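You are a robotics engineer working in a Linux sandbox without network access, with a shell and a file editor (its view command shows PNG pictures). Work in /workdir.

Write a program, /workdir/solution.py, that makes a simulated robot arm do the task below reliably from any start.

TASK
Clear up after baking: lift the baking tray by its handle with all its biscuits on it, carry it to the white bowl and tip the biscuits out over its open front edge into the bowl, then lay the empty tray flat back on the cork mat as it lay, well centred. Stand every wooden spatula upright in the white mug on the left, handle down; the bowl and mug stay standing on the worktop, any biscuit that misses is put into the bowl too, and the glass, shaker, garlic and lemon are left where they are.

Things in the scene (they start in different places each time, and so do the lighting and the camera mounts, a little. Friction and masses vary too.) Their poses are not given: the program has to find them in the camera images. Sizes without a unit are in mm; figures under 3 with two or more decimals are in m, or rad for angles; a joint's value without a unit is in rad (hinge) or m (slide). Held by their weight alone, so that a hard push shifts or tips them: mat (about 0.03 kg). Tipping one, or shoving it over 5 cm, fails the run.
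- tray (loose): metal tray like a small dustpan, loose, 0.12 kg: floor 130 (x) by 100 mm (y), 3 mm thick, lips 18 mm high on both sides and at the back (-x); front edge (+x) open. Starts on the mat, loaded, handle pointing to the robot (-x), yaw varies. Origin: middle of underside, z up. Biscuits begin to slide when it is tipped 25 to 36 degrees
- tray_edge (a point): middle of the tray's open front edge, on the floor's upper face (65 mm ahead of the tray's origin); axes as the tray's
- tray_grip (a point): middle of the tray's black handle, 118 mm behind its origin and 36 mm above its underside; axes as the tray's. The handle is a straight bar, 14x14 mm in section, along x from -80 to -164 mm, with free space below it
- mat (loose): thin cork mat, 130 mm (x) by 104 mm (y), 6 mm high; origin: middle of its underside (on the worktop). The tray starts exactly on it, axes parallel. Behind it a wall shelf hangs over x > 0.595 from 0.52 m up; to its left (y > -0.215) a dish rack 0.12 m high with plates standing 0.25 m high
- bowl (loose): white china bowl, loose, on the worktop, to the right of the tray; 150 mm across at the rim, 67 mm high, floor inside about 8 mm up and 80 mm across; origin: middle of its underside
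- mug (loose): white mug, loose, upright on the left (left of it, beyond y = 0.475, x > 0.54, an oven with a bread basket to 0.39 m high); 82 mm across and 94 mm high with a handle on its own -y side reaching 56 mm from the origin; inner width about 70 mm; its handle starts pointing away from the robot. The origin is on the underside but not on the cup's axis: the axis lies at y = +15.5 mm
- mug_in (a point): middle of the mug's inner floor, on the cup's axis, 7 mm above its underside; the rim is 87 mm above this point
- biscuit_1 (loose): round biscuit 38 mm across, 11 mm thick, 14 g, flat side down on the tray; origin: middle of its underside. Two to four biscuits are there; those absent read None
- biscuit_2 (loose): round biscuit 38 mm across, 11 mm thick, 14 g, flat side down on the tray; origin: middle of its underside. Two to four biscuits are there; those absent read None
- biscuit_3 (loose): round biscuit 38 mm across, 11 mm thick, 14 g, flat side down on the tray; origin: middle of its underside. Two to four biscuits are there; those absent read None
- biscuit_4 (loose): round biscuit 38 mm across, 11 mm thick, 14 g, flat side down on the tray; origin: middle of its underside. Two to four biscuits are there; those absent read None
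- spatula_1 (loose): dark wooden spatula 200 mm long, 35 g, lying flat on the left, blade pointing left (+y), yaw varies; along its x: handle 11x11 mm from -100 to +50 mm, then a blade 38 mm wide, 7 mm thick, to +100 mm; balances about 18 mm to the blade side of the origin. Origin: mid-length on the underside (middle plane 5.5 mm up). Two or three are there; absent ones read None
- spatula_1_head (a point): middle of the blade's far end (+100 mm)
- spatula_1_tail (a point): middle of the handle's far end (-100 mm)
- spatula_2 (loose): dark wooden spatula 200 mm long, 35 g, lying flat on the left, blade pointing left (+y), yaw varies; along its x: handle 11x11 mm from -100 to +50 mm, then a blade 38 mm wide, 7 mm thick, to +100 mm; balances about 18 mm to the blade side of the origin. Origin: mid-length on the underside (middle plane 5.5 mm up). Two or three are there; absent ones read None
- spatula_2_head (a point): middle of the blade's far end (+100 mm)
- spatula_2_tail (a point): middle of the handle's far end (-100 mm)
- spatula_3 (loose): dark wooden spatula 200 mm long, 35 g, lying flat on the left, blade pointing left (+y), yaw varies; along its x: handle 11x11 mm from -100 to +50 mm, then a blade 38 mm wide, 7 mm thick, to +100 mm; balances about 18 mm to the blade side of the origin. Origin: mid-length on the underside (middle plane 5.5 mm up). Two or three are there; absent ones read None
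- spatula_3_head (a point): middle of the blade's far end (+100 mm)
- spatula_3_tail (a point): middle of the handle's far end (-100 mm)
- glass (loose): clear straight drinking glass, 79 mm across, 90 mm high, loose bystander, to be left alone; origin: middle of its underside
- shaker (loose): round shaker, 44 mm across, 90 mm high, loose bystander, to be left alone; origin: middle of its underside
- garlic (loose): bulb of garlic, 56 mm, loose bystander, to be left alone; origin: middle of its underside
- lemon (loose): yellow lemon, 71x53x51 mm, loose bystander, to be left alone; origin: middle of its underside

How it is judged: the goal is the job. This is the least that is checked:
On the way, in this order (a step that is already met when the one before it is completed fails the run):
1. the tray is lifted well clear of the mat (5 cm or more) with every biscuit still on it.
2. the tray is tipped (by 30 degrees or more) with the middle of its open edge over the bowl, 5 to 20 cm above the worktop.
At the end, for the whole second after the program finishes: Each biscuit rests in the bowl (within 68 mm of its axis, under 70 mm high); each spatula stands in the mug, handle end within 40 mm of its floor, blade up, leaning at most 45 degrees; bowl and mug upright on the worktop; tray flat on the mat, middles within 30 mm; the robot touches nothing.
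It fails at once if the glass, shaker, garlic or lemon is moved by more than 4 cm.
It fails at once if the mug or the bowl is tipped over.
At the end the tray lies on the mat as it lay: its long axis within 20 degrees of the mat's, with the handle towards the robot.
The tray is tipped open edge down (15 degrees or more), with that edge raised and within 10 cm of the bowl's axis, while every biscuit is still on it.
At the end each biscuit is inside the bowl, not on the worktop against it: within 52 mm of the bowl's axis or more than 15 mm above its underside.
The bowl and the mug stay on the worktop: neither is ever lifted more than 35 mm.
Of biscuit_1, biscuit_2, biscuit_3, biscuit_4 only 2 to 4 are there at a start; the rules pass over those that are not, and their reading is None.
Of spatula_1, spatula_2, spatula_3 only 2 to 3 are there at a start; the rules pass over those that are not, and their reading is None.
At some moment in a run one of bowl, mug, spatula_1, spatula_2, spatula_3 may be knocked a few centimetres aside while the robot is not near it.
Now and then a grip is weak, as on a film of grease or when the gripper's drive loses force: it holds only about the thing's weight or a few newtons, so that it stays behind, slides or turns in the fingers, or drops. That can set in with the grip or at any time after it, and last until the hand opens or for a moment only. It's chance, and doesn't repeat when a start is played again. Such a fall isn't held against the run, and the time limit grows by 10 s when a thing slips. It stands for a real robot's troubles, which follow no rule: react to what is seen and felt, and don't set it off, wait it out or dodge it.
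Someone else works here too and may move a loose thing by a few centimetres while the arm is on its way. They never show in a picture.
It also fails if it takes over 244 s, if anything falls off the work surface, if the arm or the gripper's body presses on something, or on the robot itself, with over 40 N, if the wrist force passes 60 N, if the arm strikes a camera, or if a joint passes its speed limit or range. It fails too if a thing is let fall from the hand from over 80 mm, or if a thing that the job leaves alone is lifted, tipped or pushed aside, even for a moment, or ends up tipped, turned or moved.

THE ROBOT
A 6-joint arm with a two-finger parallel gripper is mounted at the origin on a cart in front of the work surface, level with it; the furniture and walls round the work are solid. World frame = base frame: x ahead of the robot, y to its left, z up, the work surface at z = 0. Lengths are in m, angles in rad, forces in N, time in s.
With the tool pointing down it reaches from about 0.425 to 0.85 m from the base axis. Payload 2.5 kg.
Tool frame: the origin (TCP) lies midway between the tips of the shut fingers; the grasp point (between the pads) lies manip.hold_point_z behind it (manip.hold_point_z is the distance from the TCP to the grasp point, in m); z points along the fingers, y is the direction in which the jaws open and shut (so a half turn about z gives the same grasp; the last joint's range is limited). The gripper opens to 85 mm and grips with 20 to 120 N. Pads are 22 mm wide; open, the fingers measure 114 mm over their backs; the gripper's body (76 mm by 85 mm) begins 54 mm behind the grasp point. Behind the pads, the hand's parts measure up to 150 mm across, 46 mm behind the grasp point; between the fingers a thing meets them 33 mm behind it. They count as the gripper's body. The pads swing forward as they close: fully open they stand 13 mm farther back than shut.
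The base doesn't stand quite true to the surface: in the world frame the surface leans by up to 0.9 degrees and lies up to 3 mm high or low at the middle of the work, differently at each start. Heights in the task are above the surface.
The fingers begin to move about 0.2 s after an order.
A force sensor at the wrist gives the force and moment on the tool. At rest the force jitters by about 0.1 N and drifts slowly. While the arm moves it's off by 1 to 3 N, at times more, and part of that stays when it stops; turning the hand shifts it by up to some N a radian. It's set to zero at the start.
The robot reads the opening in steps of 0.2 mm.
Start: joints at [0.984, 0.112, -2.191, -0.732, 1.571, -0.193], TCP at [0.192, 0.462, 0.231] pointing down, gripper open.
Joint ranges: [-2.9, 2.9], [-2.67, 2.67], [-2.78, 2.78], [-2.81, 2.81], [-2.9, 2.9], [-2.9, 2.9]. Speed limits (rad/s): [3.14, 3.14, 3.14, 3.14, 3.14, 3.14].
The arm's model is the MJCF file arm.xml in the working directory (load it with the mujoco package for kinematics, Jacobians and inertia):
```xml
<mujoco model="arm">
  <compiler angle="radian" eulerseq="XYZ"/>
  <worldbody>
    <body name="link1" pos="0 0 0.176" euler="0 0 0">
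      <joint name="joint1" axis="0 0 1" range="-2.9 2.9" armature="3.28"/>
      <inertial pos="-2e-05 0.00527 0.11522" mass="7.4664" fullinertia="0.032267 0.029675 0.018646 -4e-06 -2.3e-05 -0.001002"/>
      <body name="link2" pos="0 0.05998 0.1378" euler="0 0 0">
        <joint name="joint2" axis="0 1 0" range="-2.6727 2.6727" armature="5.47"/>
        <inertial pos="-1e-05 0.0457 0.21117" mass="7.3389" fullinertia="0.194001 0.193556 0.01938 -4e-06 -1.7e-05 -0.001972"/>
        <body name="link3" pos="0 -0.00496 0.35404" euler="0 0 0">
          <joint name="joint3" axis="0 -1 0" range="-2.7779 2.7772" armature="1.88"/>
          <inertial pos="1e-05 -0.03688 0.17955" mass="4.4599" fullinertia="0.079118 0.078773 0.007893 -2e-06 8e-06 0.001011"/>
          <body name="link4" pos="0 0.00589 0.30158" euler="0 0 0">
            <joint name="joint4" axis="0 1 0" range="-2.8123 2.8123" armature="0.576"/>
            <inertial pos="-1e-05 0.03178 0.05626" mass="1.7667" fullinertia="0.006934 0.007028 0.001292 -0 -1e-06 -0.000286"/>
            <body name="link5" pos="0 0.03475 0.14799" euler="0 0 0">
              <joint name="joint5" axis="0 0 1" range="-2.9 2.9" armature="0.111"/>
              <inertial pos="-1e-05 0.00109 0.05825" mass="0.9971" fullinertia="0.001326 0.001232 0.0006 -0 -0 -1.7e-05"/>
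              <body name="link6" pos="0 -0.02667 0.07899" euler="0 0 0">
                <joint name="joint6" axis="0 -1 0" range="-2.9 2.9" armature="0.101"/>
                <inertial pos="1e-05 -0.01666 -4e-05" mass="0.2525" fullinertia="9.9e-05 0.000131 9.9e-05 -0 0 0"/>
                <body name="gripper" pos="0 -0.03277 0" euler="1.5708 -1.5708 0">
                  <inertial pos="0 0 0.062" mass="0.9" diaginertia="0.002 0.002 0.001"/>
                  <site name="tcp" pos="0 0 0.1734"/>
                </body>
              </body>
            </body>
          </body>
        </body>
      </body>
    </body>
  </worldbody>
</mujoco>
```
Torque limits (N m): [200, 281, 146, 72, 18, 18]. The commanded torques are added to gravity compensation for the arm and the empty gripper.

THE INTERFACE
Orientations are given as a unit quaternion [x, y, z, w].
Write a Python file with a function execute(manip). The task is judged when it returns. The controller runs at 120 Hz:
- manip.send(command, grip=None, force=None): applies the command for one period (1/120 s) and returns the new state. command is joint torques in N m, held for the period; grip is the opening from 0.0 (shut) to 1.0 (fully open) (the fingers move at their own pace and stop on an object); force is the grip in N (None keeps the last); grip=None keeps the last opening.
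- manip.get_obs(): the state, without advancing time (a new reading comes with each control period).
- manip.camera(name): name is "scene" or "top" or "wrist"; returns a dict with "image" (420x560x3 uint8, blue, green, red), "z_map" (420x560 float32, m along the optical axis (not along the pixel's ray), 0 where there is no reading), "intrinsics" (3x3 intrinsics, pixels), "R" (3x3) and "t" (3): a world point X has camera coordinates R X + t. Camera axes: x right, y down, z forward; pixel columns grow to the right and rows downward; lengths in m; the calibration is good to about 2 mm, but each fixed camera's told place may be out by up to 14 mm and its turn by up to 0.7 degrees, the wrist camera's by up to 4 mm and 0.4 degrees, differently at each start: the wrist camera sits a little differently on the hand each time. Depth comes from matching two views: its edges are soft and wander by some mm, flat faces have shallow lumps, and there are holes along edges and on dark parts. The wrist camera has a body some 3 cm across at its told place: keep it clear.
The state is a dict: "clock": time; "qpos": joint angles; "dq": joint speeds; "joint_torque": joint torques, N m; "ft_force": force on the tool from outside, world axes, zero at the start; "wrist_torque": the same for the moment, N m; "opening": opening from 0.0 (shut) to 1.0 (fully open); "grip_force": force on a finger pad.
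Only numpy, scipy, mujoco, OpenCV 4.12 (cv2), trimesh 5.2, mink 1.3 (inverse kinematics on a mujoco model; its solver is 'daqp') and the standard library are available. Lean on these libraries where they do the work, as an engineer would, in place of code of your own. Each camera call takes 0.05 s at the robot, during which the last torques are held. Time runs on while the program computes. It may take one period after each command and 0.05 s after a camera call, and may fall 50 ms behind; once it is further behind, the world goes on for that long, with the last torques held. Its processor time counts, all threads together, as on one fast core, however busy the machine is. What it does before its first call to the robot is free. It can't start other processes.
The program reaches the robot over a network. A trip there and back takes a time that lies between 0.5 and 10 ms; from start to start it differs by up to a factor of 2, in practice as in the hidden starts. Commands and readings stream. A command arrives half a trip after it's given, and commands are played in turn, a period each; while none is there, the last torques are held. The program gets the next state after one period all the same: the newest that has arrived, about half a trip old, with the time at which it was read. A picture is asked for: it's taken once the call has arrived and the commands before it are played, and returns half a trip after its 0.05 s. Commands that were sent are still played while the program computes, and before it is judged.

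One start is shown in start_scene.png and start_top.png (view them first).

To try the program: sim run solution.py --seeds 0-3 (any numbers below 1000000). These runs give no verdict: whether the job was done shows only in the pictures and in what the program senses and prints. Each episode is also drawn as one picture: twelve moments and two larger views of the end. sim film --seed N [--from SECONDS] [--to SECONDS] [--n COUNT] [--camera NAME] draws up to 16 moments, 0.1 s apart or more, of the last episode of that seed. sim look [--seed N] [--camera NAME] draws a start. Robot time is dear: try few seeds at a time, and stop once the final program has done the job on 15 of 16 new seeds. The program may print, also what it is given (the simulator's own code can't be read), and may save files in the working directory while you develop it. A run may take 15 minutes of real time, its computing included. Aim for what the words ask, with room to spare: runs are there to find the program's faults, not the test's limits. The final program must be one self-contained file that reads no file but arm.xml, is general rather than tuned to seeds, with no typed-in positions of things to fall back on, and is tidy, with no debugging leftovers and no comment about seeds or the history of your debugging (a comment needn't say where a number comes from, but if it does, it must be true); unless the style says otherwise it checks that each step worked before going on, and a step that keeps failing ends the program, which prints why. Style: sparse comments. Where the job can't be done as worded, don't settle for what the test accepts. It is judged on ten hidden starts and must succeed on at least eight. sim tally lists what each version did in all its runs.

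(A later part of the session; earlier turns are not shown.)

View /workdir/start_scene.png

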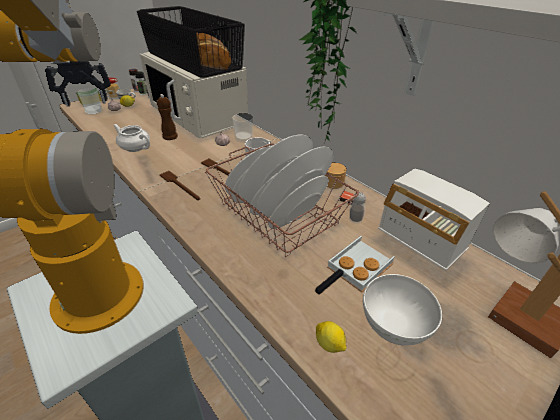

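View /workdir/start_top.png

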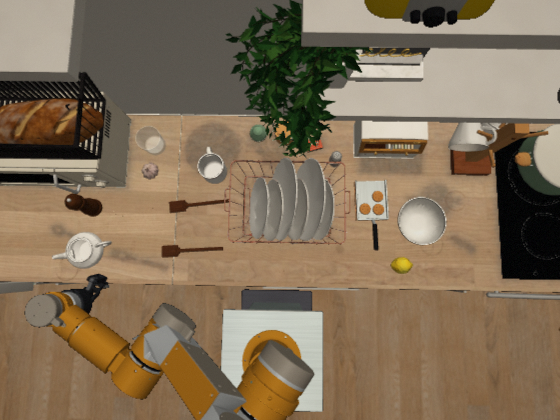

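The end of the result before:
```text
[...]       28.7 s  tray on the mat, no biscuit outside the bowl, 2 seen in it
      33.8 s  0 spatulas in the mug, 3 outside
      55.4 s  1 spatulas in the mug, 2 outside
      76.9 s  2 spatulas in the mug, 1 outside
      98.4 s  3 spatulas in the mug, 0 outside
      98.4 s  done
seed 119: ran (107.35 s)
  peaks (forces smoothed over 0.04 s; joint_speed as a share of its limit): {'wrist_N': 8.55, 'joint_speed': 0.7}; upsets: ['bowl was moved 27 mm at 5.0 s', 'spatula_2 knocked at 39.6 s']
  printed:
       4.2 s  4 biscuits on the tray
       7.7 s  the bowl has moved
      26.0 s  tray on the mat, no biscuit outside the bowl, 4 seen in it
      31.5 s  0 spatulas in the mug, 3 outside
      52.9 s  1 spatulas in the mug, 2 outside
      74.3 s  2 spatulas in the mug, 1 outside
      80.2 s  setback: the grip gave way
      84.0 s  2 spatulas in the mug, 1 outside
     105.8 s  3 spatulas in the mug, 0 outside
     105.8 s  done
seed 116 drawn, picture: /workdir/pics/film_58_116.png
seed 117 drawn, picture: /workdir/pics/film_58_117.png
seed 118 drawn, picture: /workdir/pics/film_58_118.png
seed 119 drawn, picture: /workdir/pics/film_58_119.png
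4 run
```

View /workdir/pics/film_58_116.png

View /workdir/pics/film_58_117.png

View /workdir/pics/film_58_118.png

View /workdir/pics/film_58_119.png

```bash
cd /workdir && sim film --seed 116 --from 89 --to 109 --n 16 --camera wrist
```

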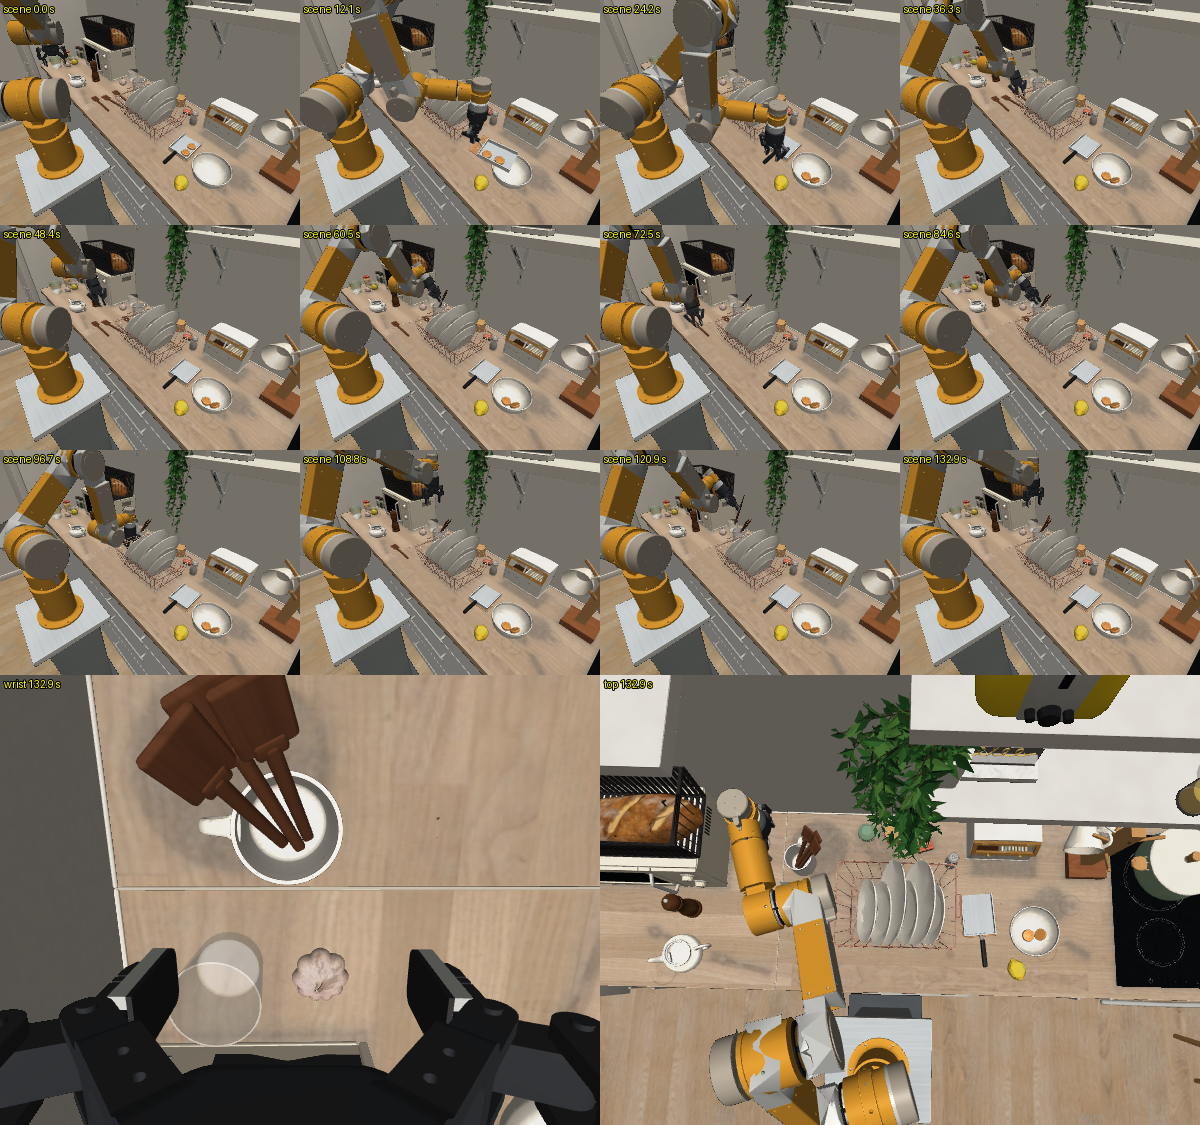

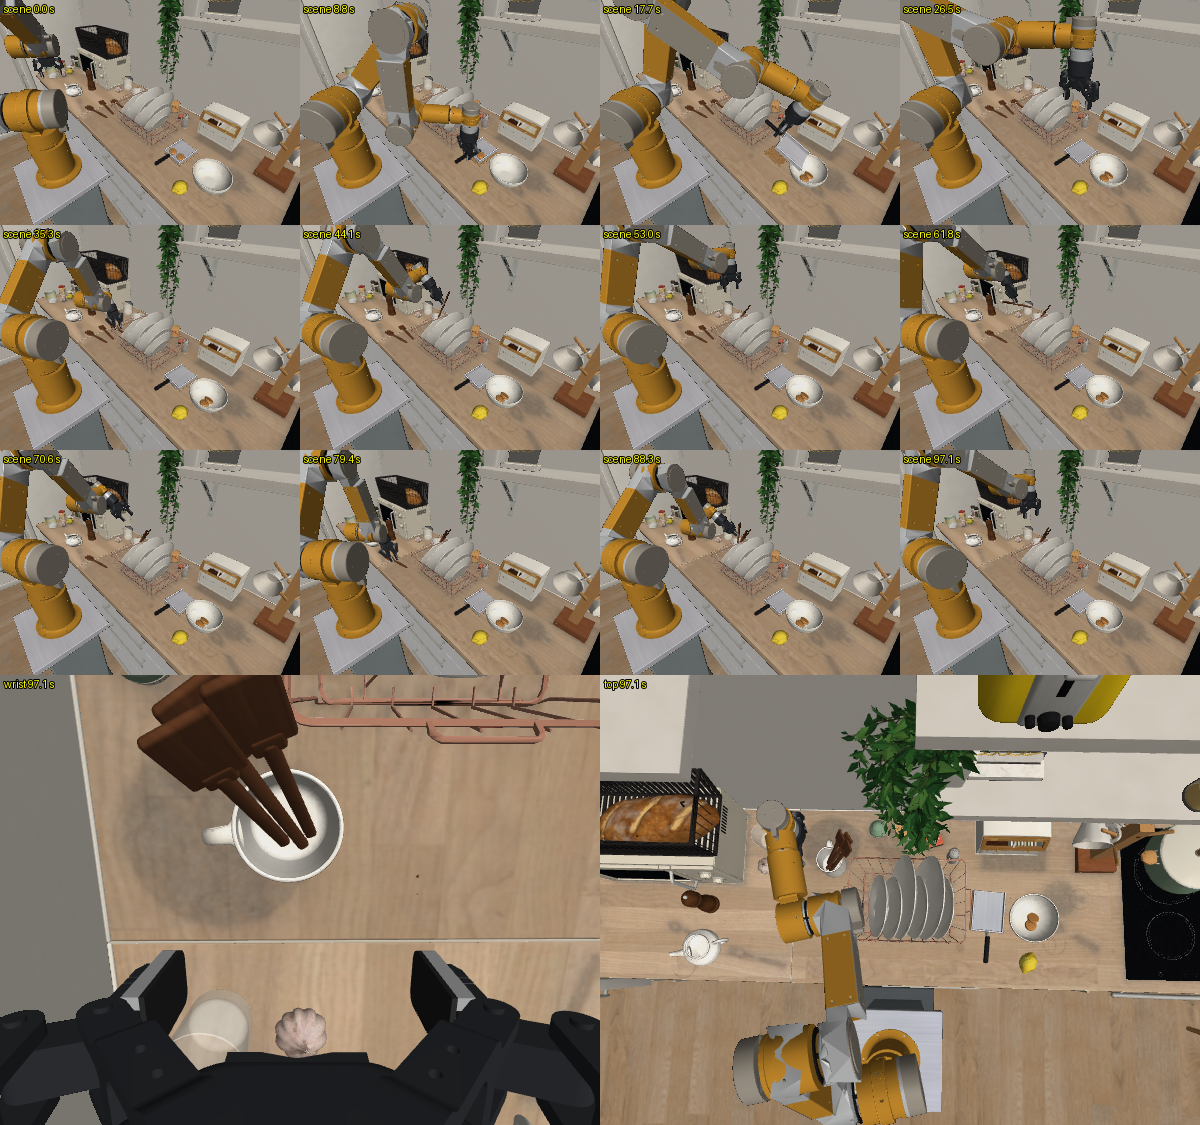

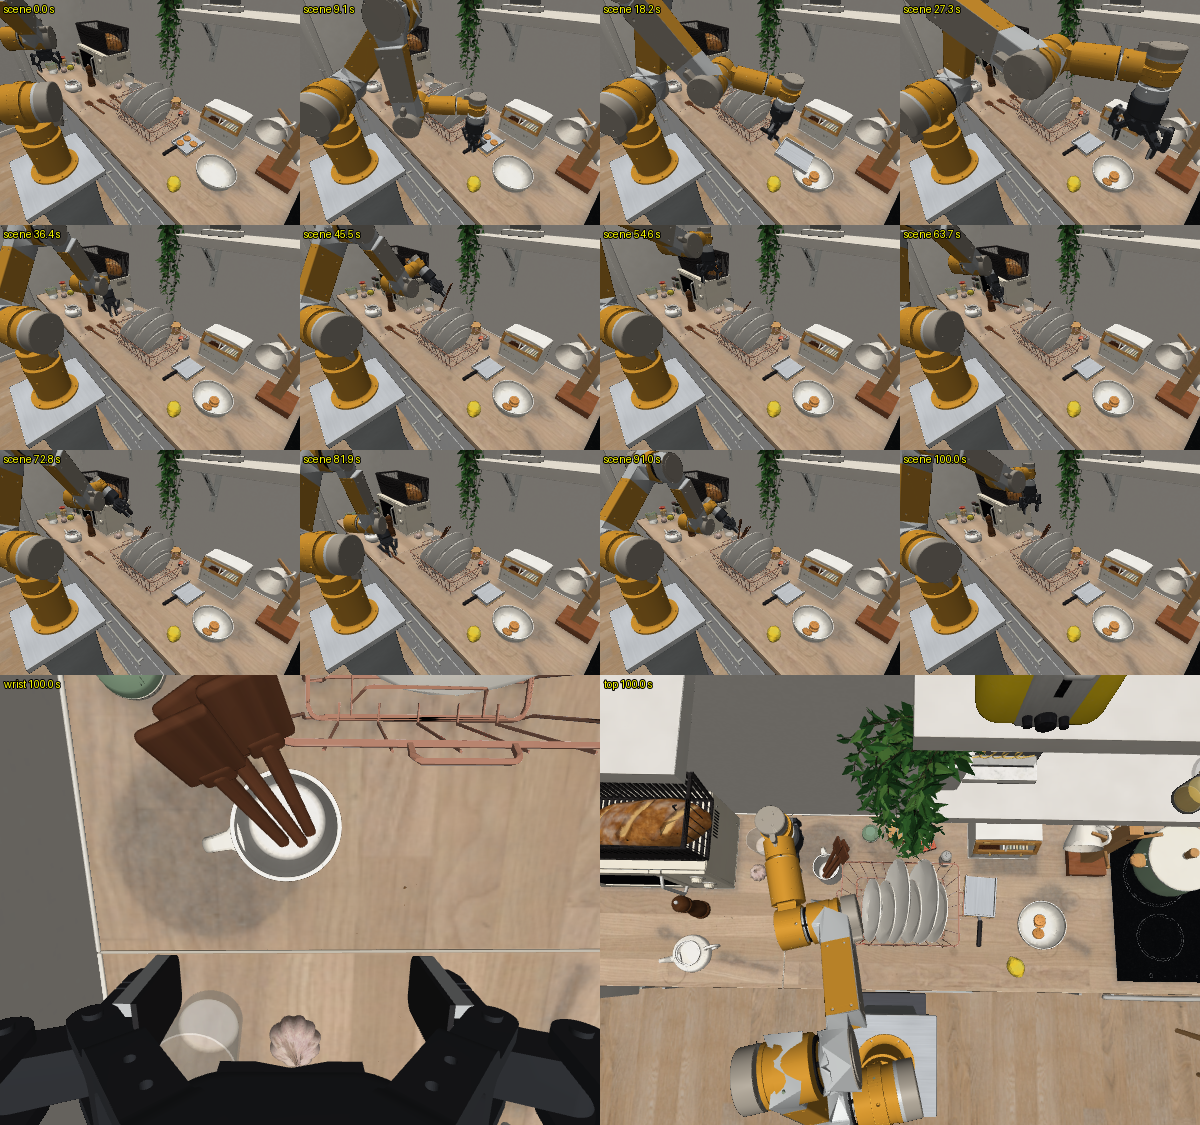

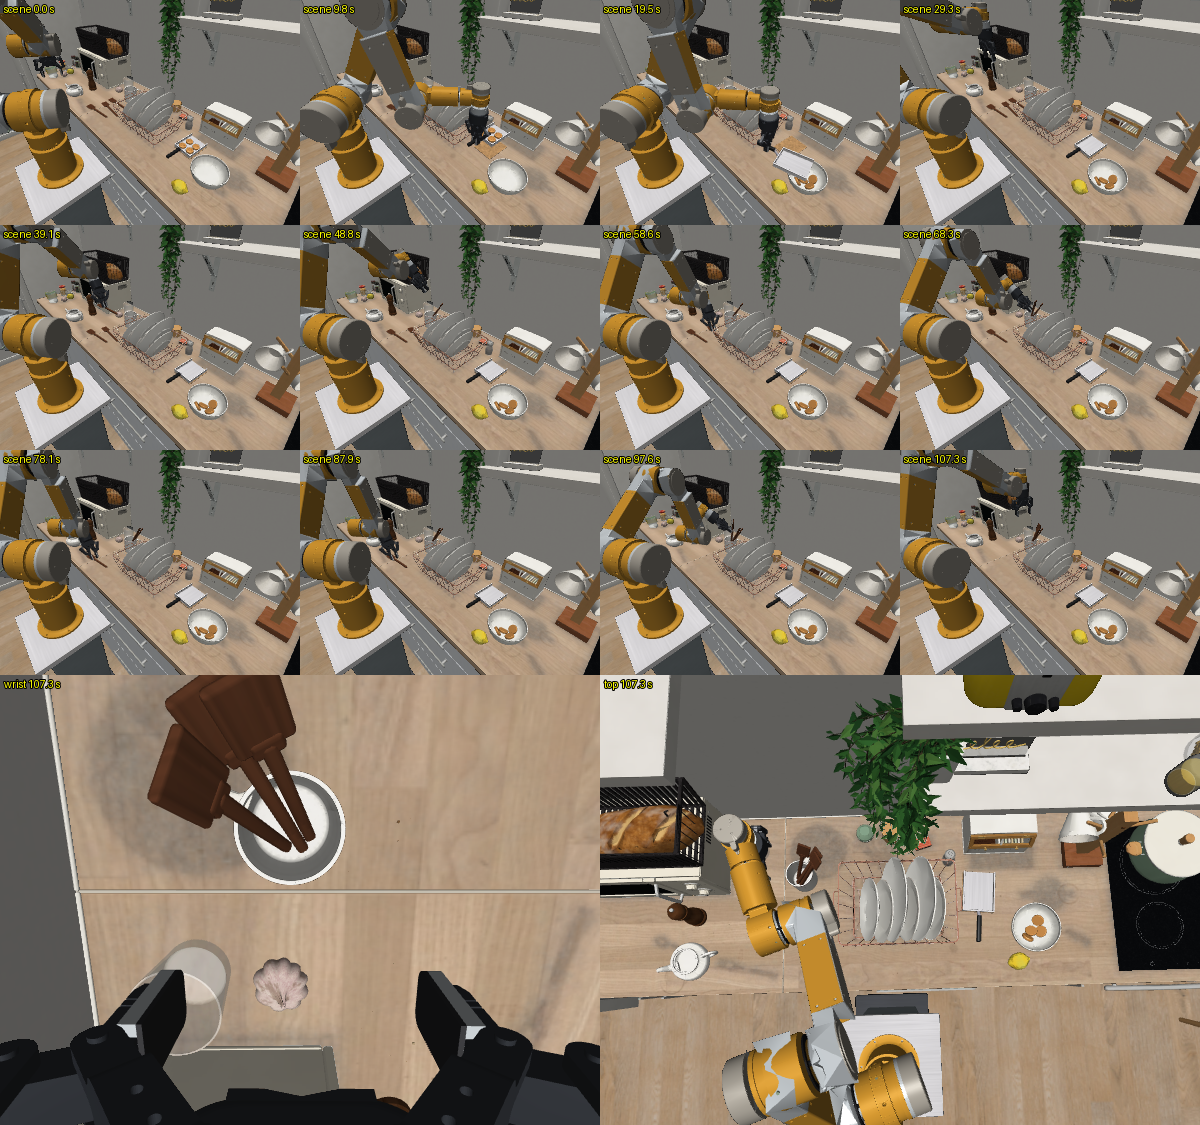

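```text
picture: /workdir/pics/part_13_116.png
```

View /workdir/pics/part_13_116.png

```bash
cd /workdir && sim run solution.py --seeds 120-123
```

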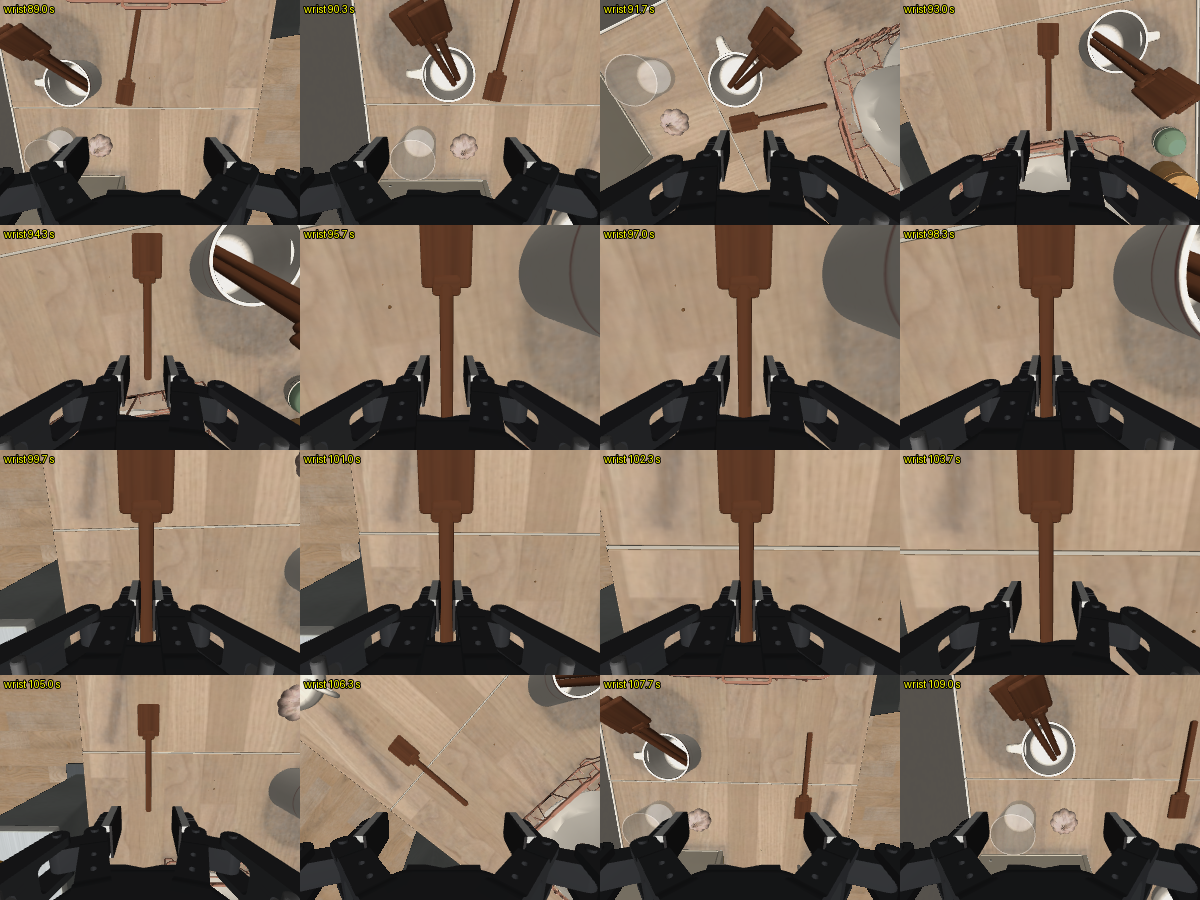

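```text
seed 120: ran (117.12 s, 0.05 s of it while the program computed)
  peaks (forces smoothed over 0.04 s; joint_speed as a share of its limit): {'wrist_N': 8.04, 'joint_speed': 0.7}
  printed:
       4.2 s  3 biscuits on the tray
      26.1 s  tray on the mat, no biscuit outside the bowl, 3 seen in it
      31.6 s  0 spatulas in the mug, 3 outside
      53.4 s  1 spatulas in the mug, 2 outside
      75.7 s  2 spatulas in the mug, 1 outside
      94.2 s  2 spatulas in the mug, 1 outside
     115.5 s  3 spatulas in the mug, 0 outside
     115.5 s  done
seed 121: ran (97.48 s)
  peaks (forces smoothed over 0.04 s; joint_speed as a share of its limit): {'wrist_N': 8.47, 'joint_speed': 0.7}; upsets: ['bowl was moved 15 mm at 5.0 s', 'spatula_1 knocked at 50.8 s']
  printed:
       4.2 s  3 biscuits on the tray
       7.7 s  the bowl has moved
      25.9 s  tray on the mat, no biscuit outside the bowl, 3 seen in it
      31.4 s  0 spatulas in the mug, 3 outside
      52.7 s  1 spatulas in the mug, 2 outside
      74.3 s  2 spatulas in the mug, 1 outside
      95.9 s  3 spatulas in the mug, 0 outside
      95.9 s  done
seed 122: ran (112.48 s)
  peaks (forces smoothed over 0.04 s; joint_speed as a share of its limit): {'wrist_N': 6.72, 'joint_speed': 0.7}; upsets: ['bowl was moved 25 mm at 5.0 s', 'spatula_3 knocked at 49.6 s']
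  printed:
       4.2 s  4 biscuits on the tray
       7.7 s  the bowl has moved
      25.7 s  tray on the mat, no biscuit outside the bowl, 4 seen in it
      31.3 s  0 spatulas in the mug, 3 outside
      52.6 s  1 spatulas in the mug, 2 outside
      74.4 s  2 spatulas in the mug, 1 outside
     110.9 s  3 spatulas in the mug, 0 outside
     110.9 s  done
seed 123: ran (76.07 s, 0.05 s of it while the program computed)
  peaks (forces smoothed over 0.04 s; joint_speed as a share of its limit): {'wrist_N': 7.31, 'joint_speed': 0.7}; upsets: ['bowl was moved 18 mm at 3.8 s', 'spatula_2 knocked at 48.2 s']
  printed:
       4.2 s  2 biscuits on the tray
      25.7 s  tray on the mat, no biscuit outside the bowl, 2 seen in it
      31.2 s  0 spatulas in the mug, 2 outside
      52.9 s  1 spatulas in the mug, 1 outside
      74.5 s  2 spatulas in the mug, 0 outside
      74.5 s  done
seed 120 drawn, picture: /workdir/pics/film_62_120.png
seed 121 drawn, picture: /workdir/pics/film_62_121.png
seed 122 drawn, picture: /workdir/pics/film_62_122.png
seed 123 drawn, picture: /workdir/pics/film_62_123.png
4 run
```

View /workdir/pics/film_62_120.png

View /workdir/pics/film_62_121.png

View /workdir/pics/film_62_122.png

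View /workdir/pics/film_62_123.png

```bash
cd /workdir && sim film --seed 122 --from 84 --to 108 --n 16 --camera wrist; sim tally; md5sum solution.py; grep -n "#" solution.py
```

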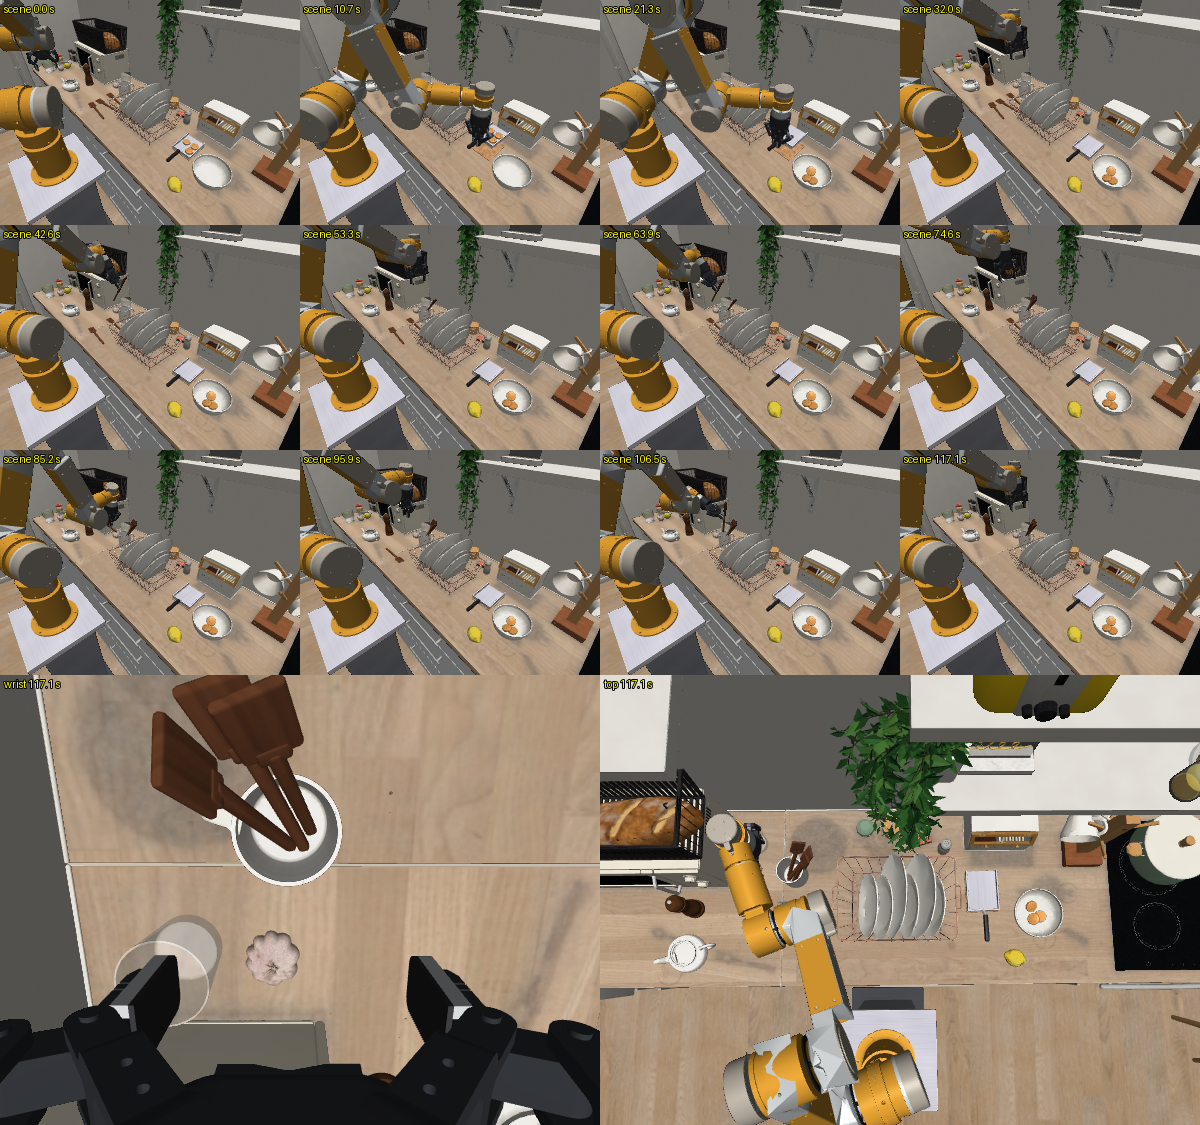

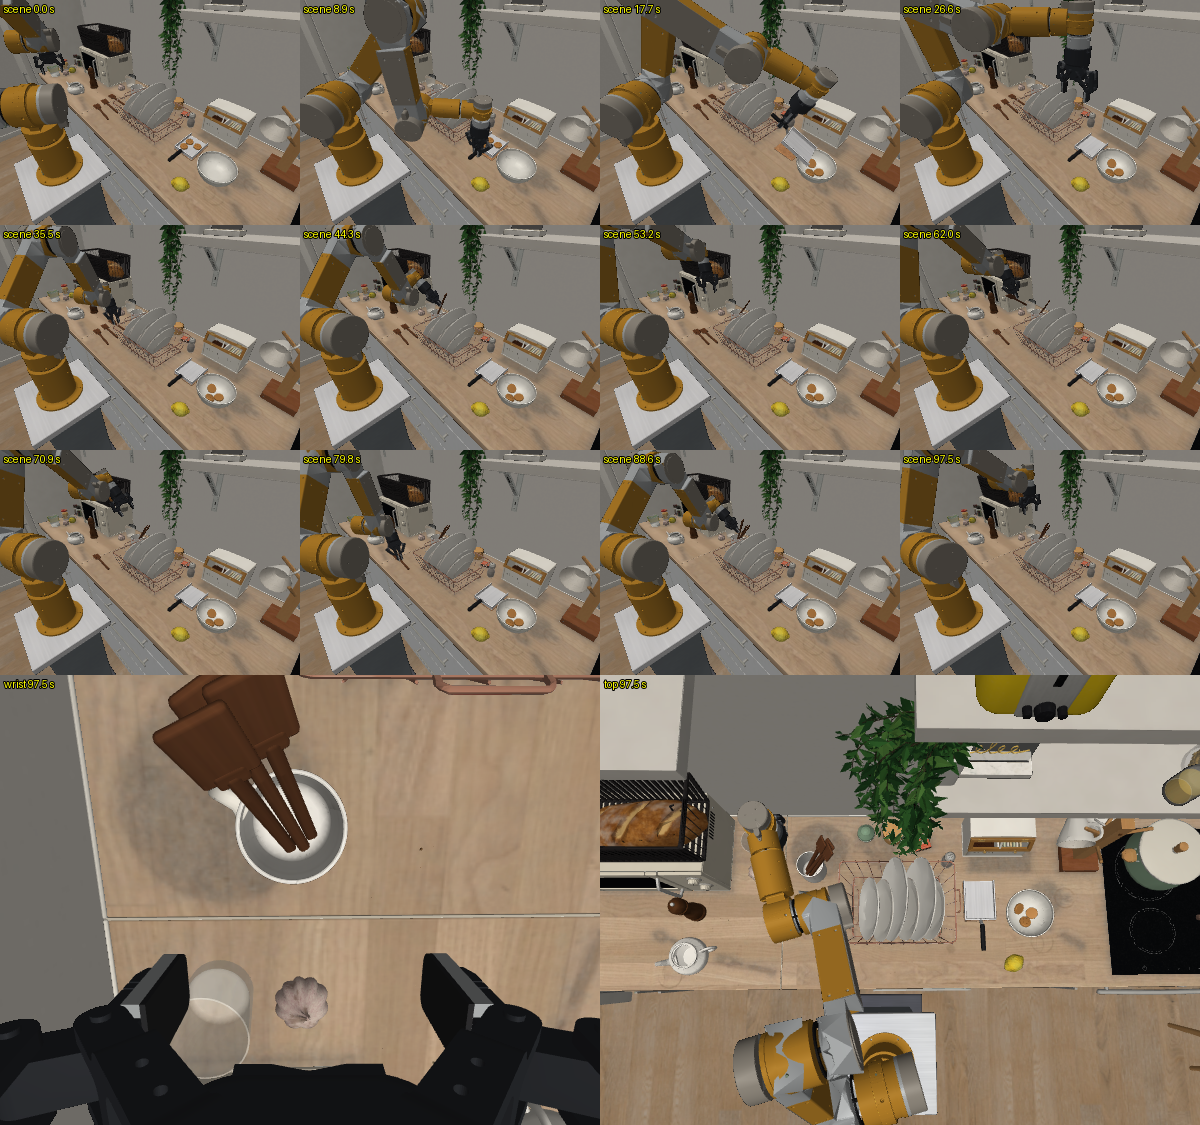

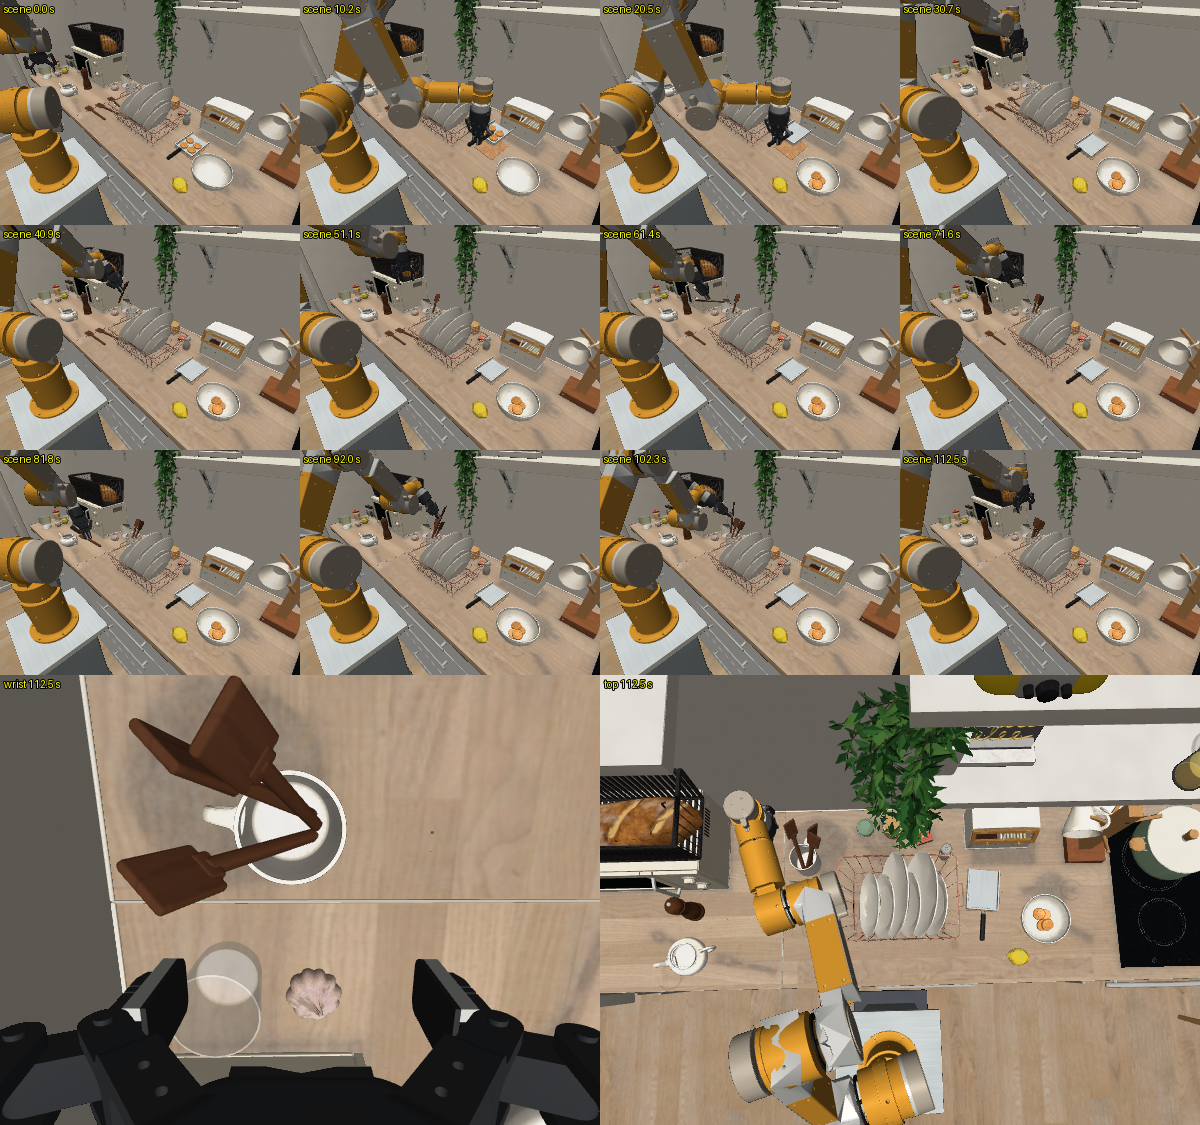

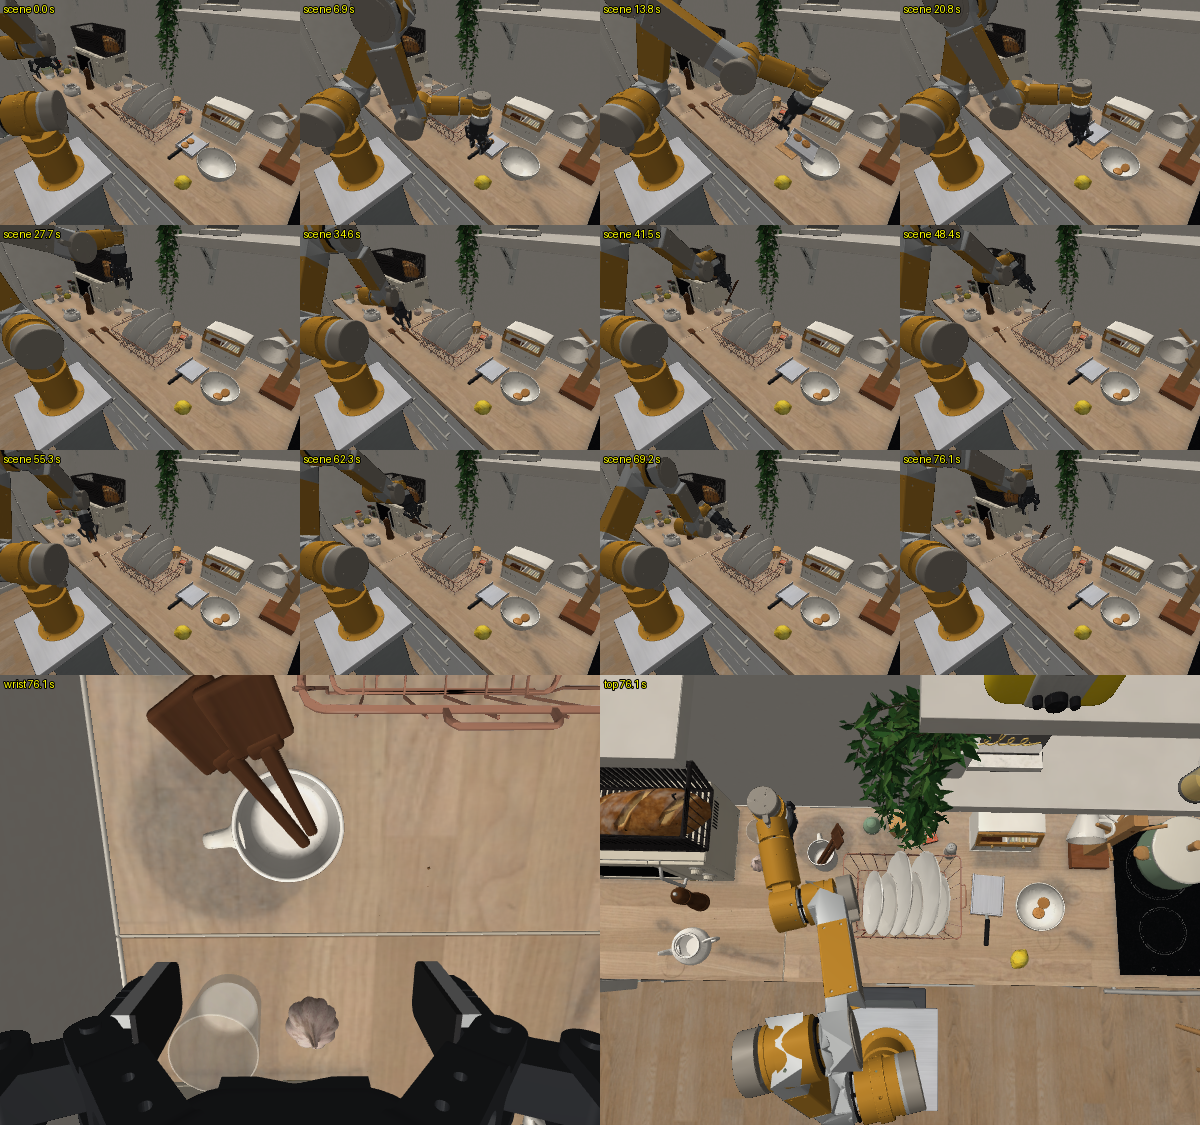

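```text
picture: /workdir/pics/part_14_122.png
versions 1-13: 22 runs
version 14, dev/ia.py: 1 runs, on seeds 10; peak wrist force 5 N, highest fall 15 mm, largest shift of a thing to be left alone 0 mm
version 15, dev/id.py: 1 runs, on seeds 12; peak wrist force 7 N, highest fall 36 mm, largest shift of a thing to be left alone 0 mm
version 16, dev/ic.py: 1 runs, on seeds 11; peak wrist force 5 N, highest fall 27 mm, largest shift of a thing to be left alone 0 mm
version 17, dev/id.py: 1 runs, on seeds 16; peak wrist force 9 N, highest fall 82 mm, largest shift of a thing to be left alone 0 mm
version 18, dev/ib.py: 1 runs, on seeds 14; peak wrist force 8 N, highest fall 63 mm, largest shift of a thing to be left alone 0 mm
version 19, dev/ia.py: 1 runs, on seeds 13; peak wrist force 7 N, highest fall 113 mm, largest shift of a thing to be left alone 0 mm
version 20, dev/ic.py: 1 runs, on seeds 15; peak wrist force 10 N, highest fall 89 mm, largest shift of a thing to be left alone 17 mm
version 21, dev/run.py: 4 runs, on seeds 15,17-19; peak wrist force 20 N, highest fall 37 mm, largest shift of a thing to be left alone 0 mm
version 22, dev/run.py: 4 runs, on seeds 15,17,20-21; peak wrist force 9 N, highest fall 35 mm, largest shift of a thing to be left alone 0 mm
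version 23, solution.py: 8 runs, on seeds 100-107; peak wrist force 9 N, highest fall 35 mm, largest shift of a thing to be left alone 0 mm
version 24, dev/run_b.py: 1 runs, on seeds 106; peak wrist force 8 N, highest fall 27 mm, largest shift of a thing to be left alone 0 mm
version 25, solution.py as it stands: 16 runs, on seeds 108-123; peak wrist force 9 N, highest fall 40 mm, largest shift of a thing to be left alone 0 mm
cd344becbb89c0a02d1080ad3342fd9b  solution.py
24:BOWL_RIM = (0.073, 0.065)  # radius, height
27:SPATULA_BALANCE = 0.118  # from the tail
33:Hold = namedtuple("Hold", "site tilt flip width fit")  # site: from the tail; tilt: hand over the blade
174:        # Readings lag the commands, so they are compared with the previous set point.
250:            # The sensor errs while the arm moves, so a touch counts only if it lasts at rest.
434:    # The glass has the same rim, but the wood shows through it.
489:            # The camera sees the near face, half a handle from the middle line.
514:        # The handle, carried down to the floor's level, steadies the fit of a floor hidden by biscuits.
528:        # Part of the handle is missed, so its middle is taken from the back lip.
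656:        self.held = None  # pose of the thing in the fingers, in the hand's frame
701:        # Distances stop at zero, so overlap is told by how many points are close.
772:        self.before_tipping = None  # the hand's pose, while the tray is being tipped
786:        # Biscuits spilt on the way go back on the tray, to be poured with the rest.
829:        # Its front rests on the bowl. It is safe to take a fresh grip once its handle is down too.
890:        # The hand leans with a tray that lies nose down, but never back towards the rack.
914:        # The carried tray hides the bowl from the wrist camera, so the scene camera is tied to it now.
1065:            # In a light grip the tray turns flat about its edge as the handle comes down.
1119:    ONE_MORE = 220  # this many more 3 mm cells of wood in the view into the mug count as a further spatula
1247:        # The fingers may hide part of it: enough that the spot to be gripped is still wood.
1366:            # Leaning further, the camera sees both the tail and the mug's whole rim.
```

View /workdir/pics/part_14_122.png

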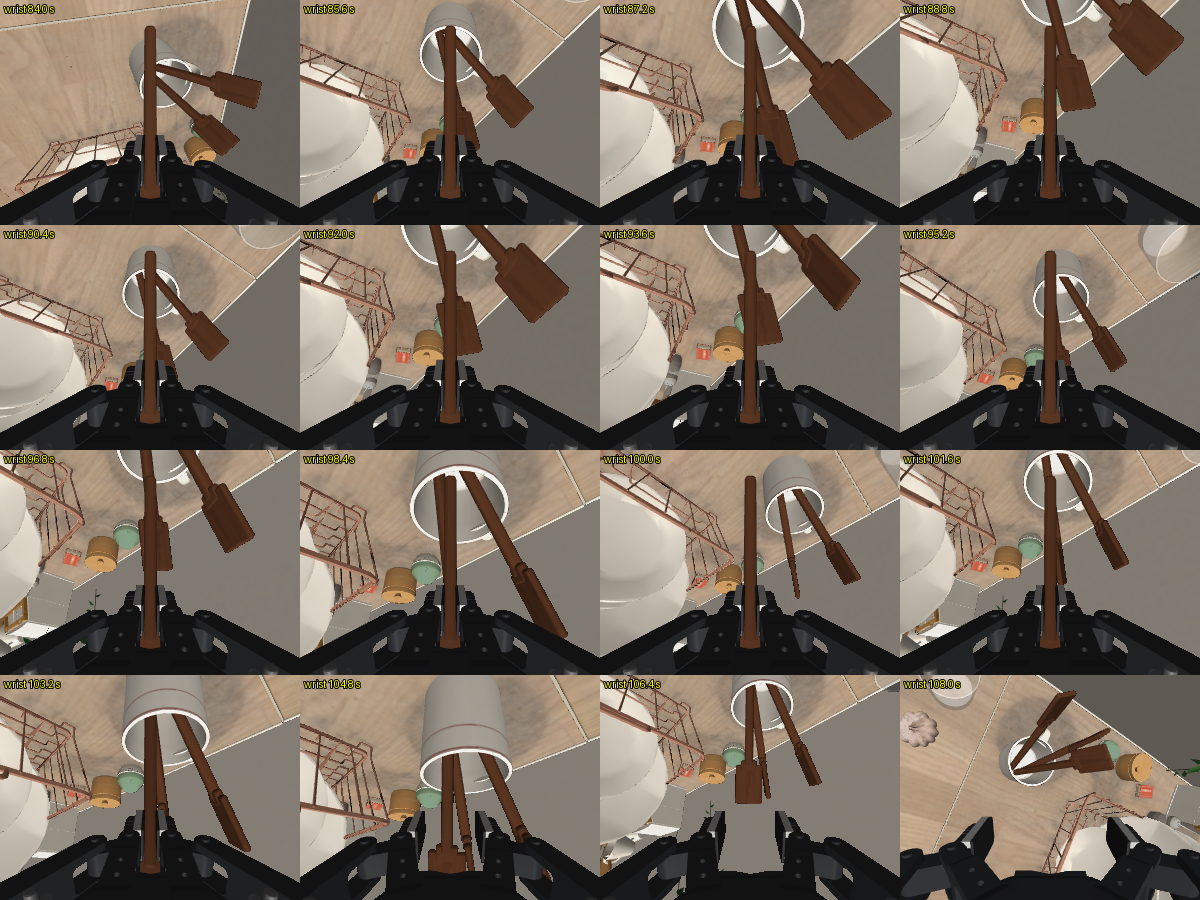

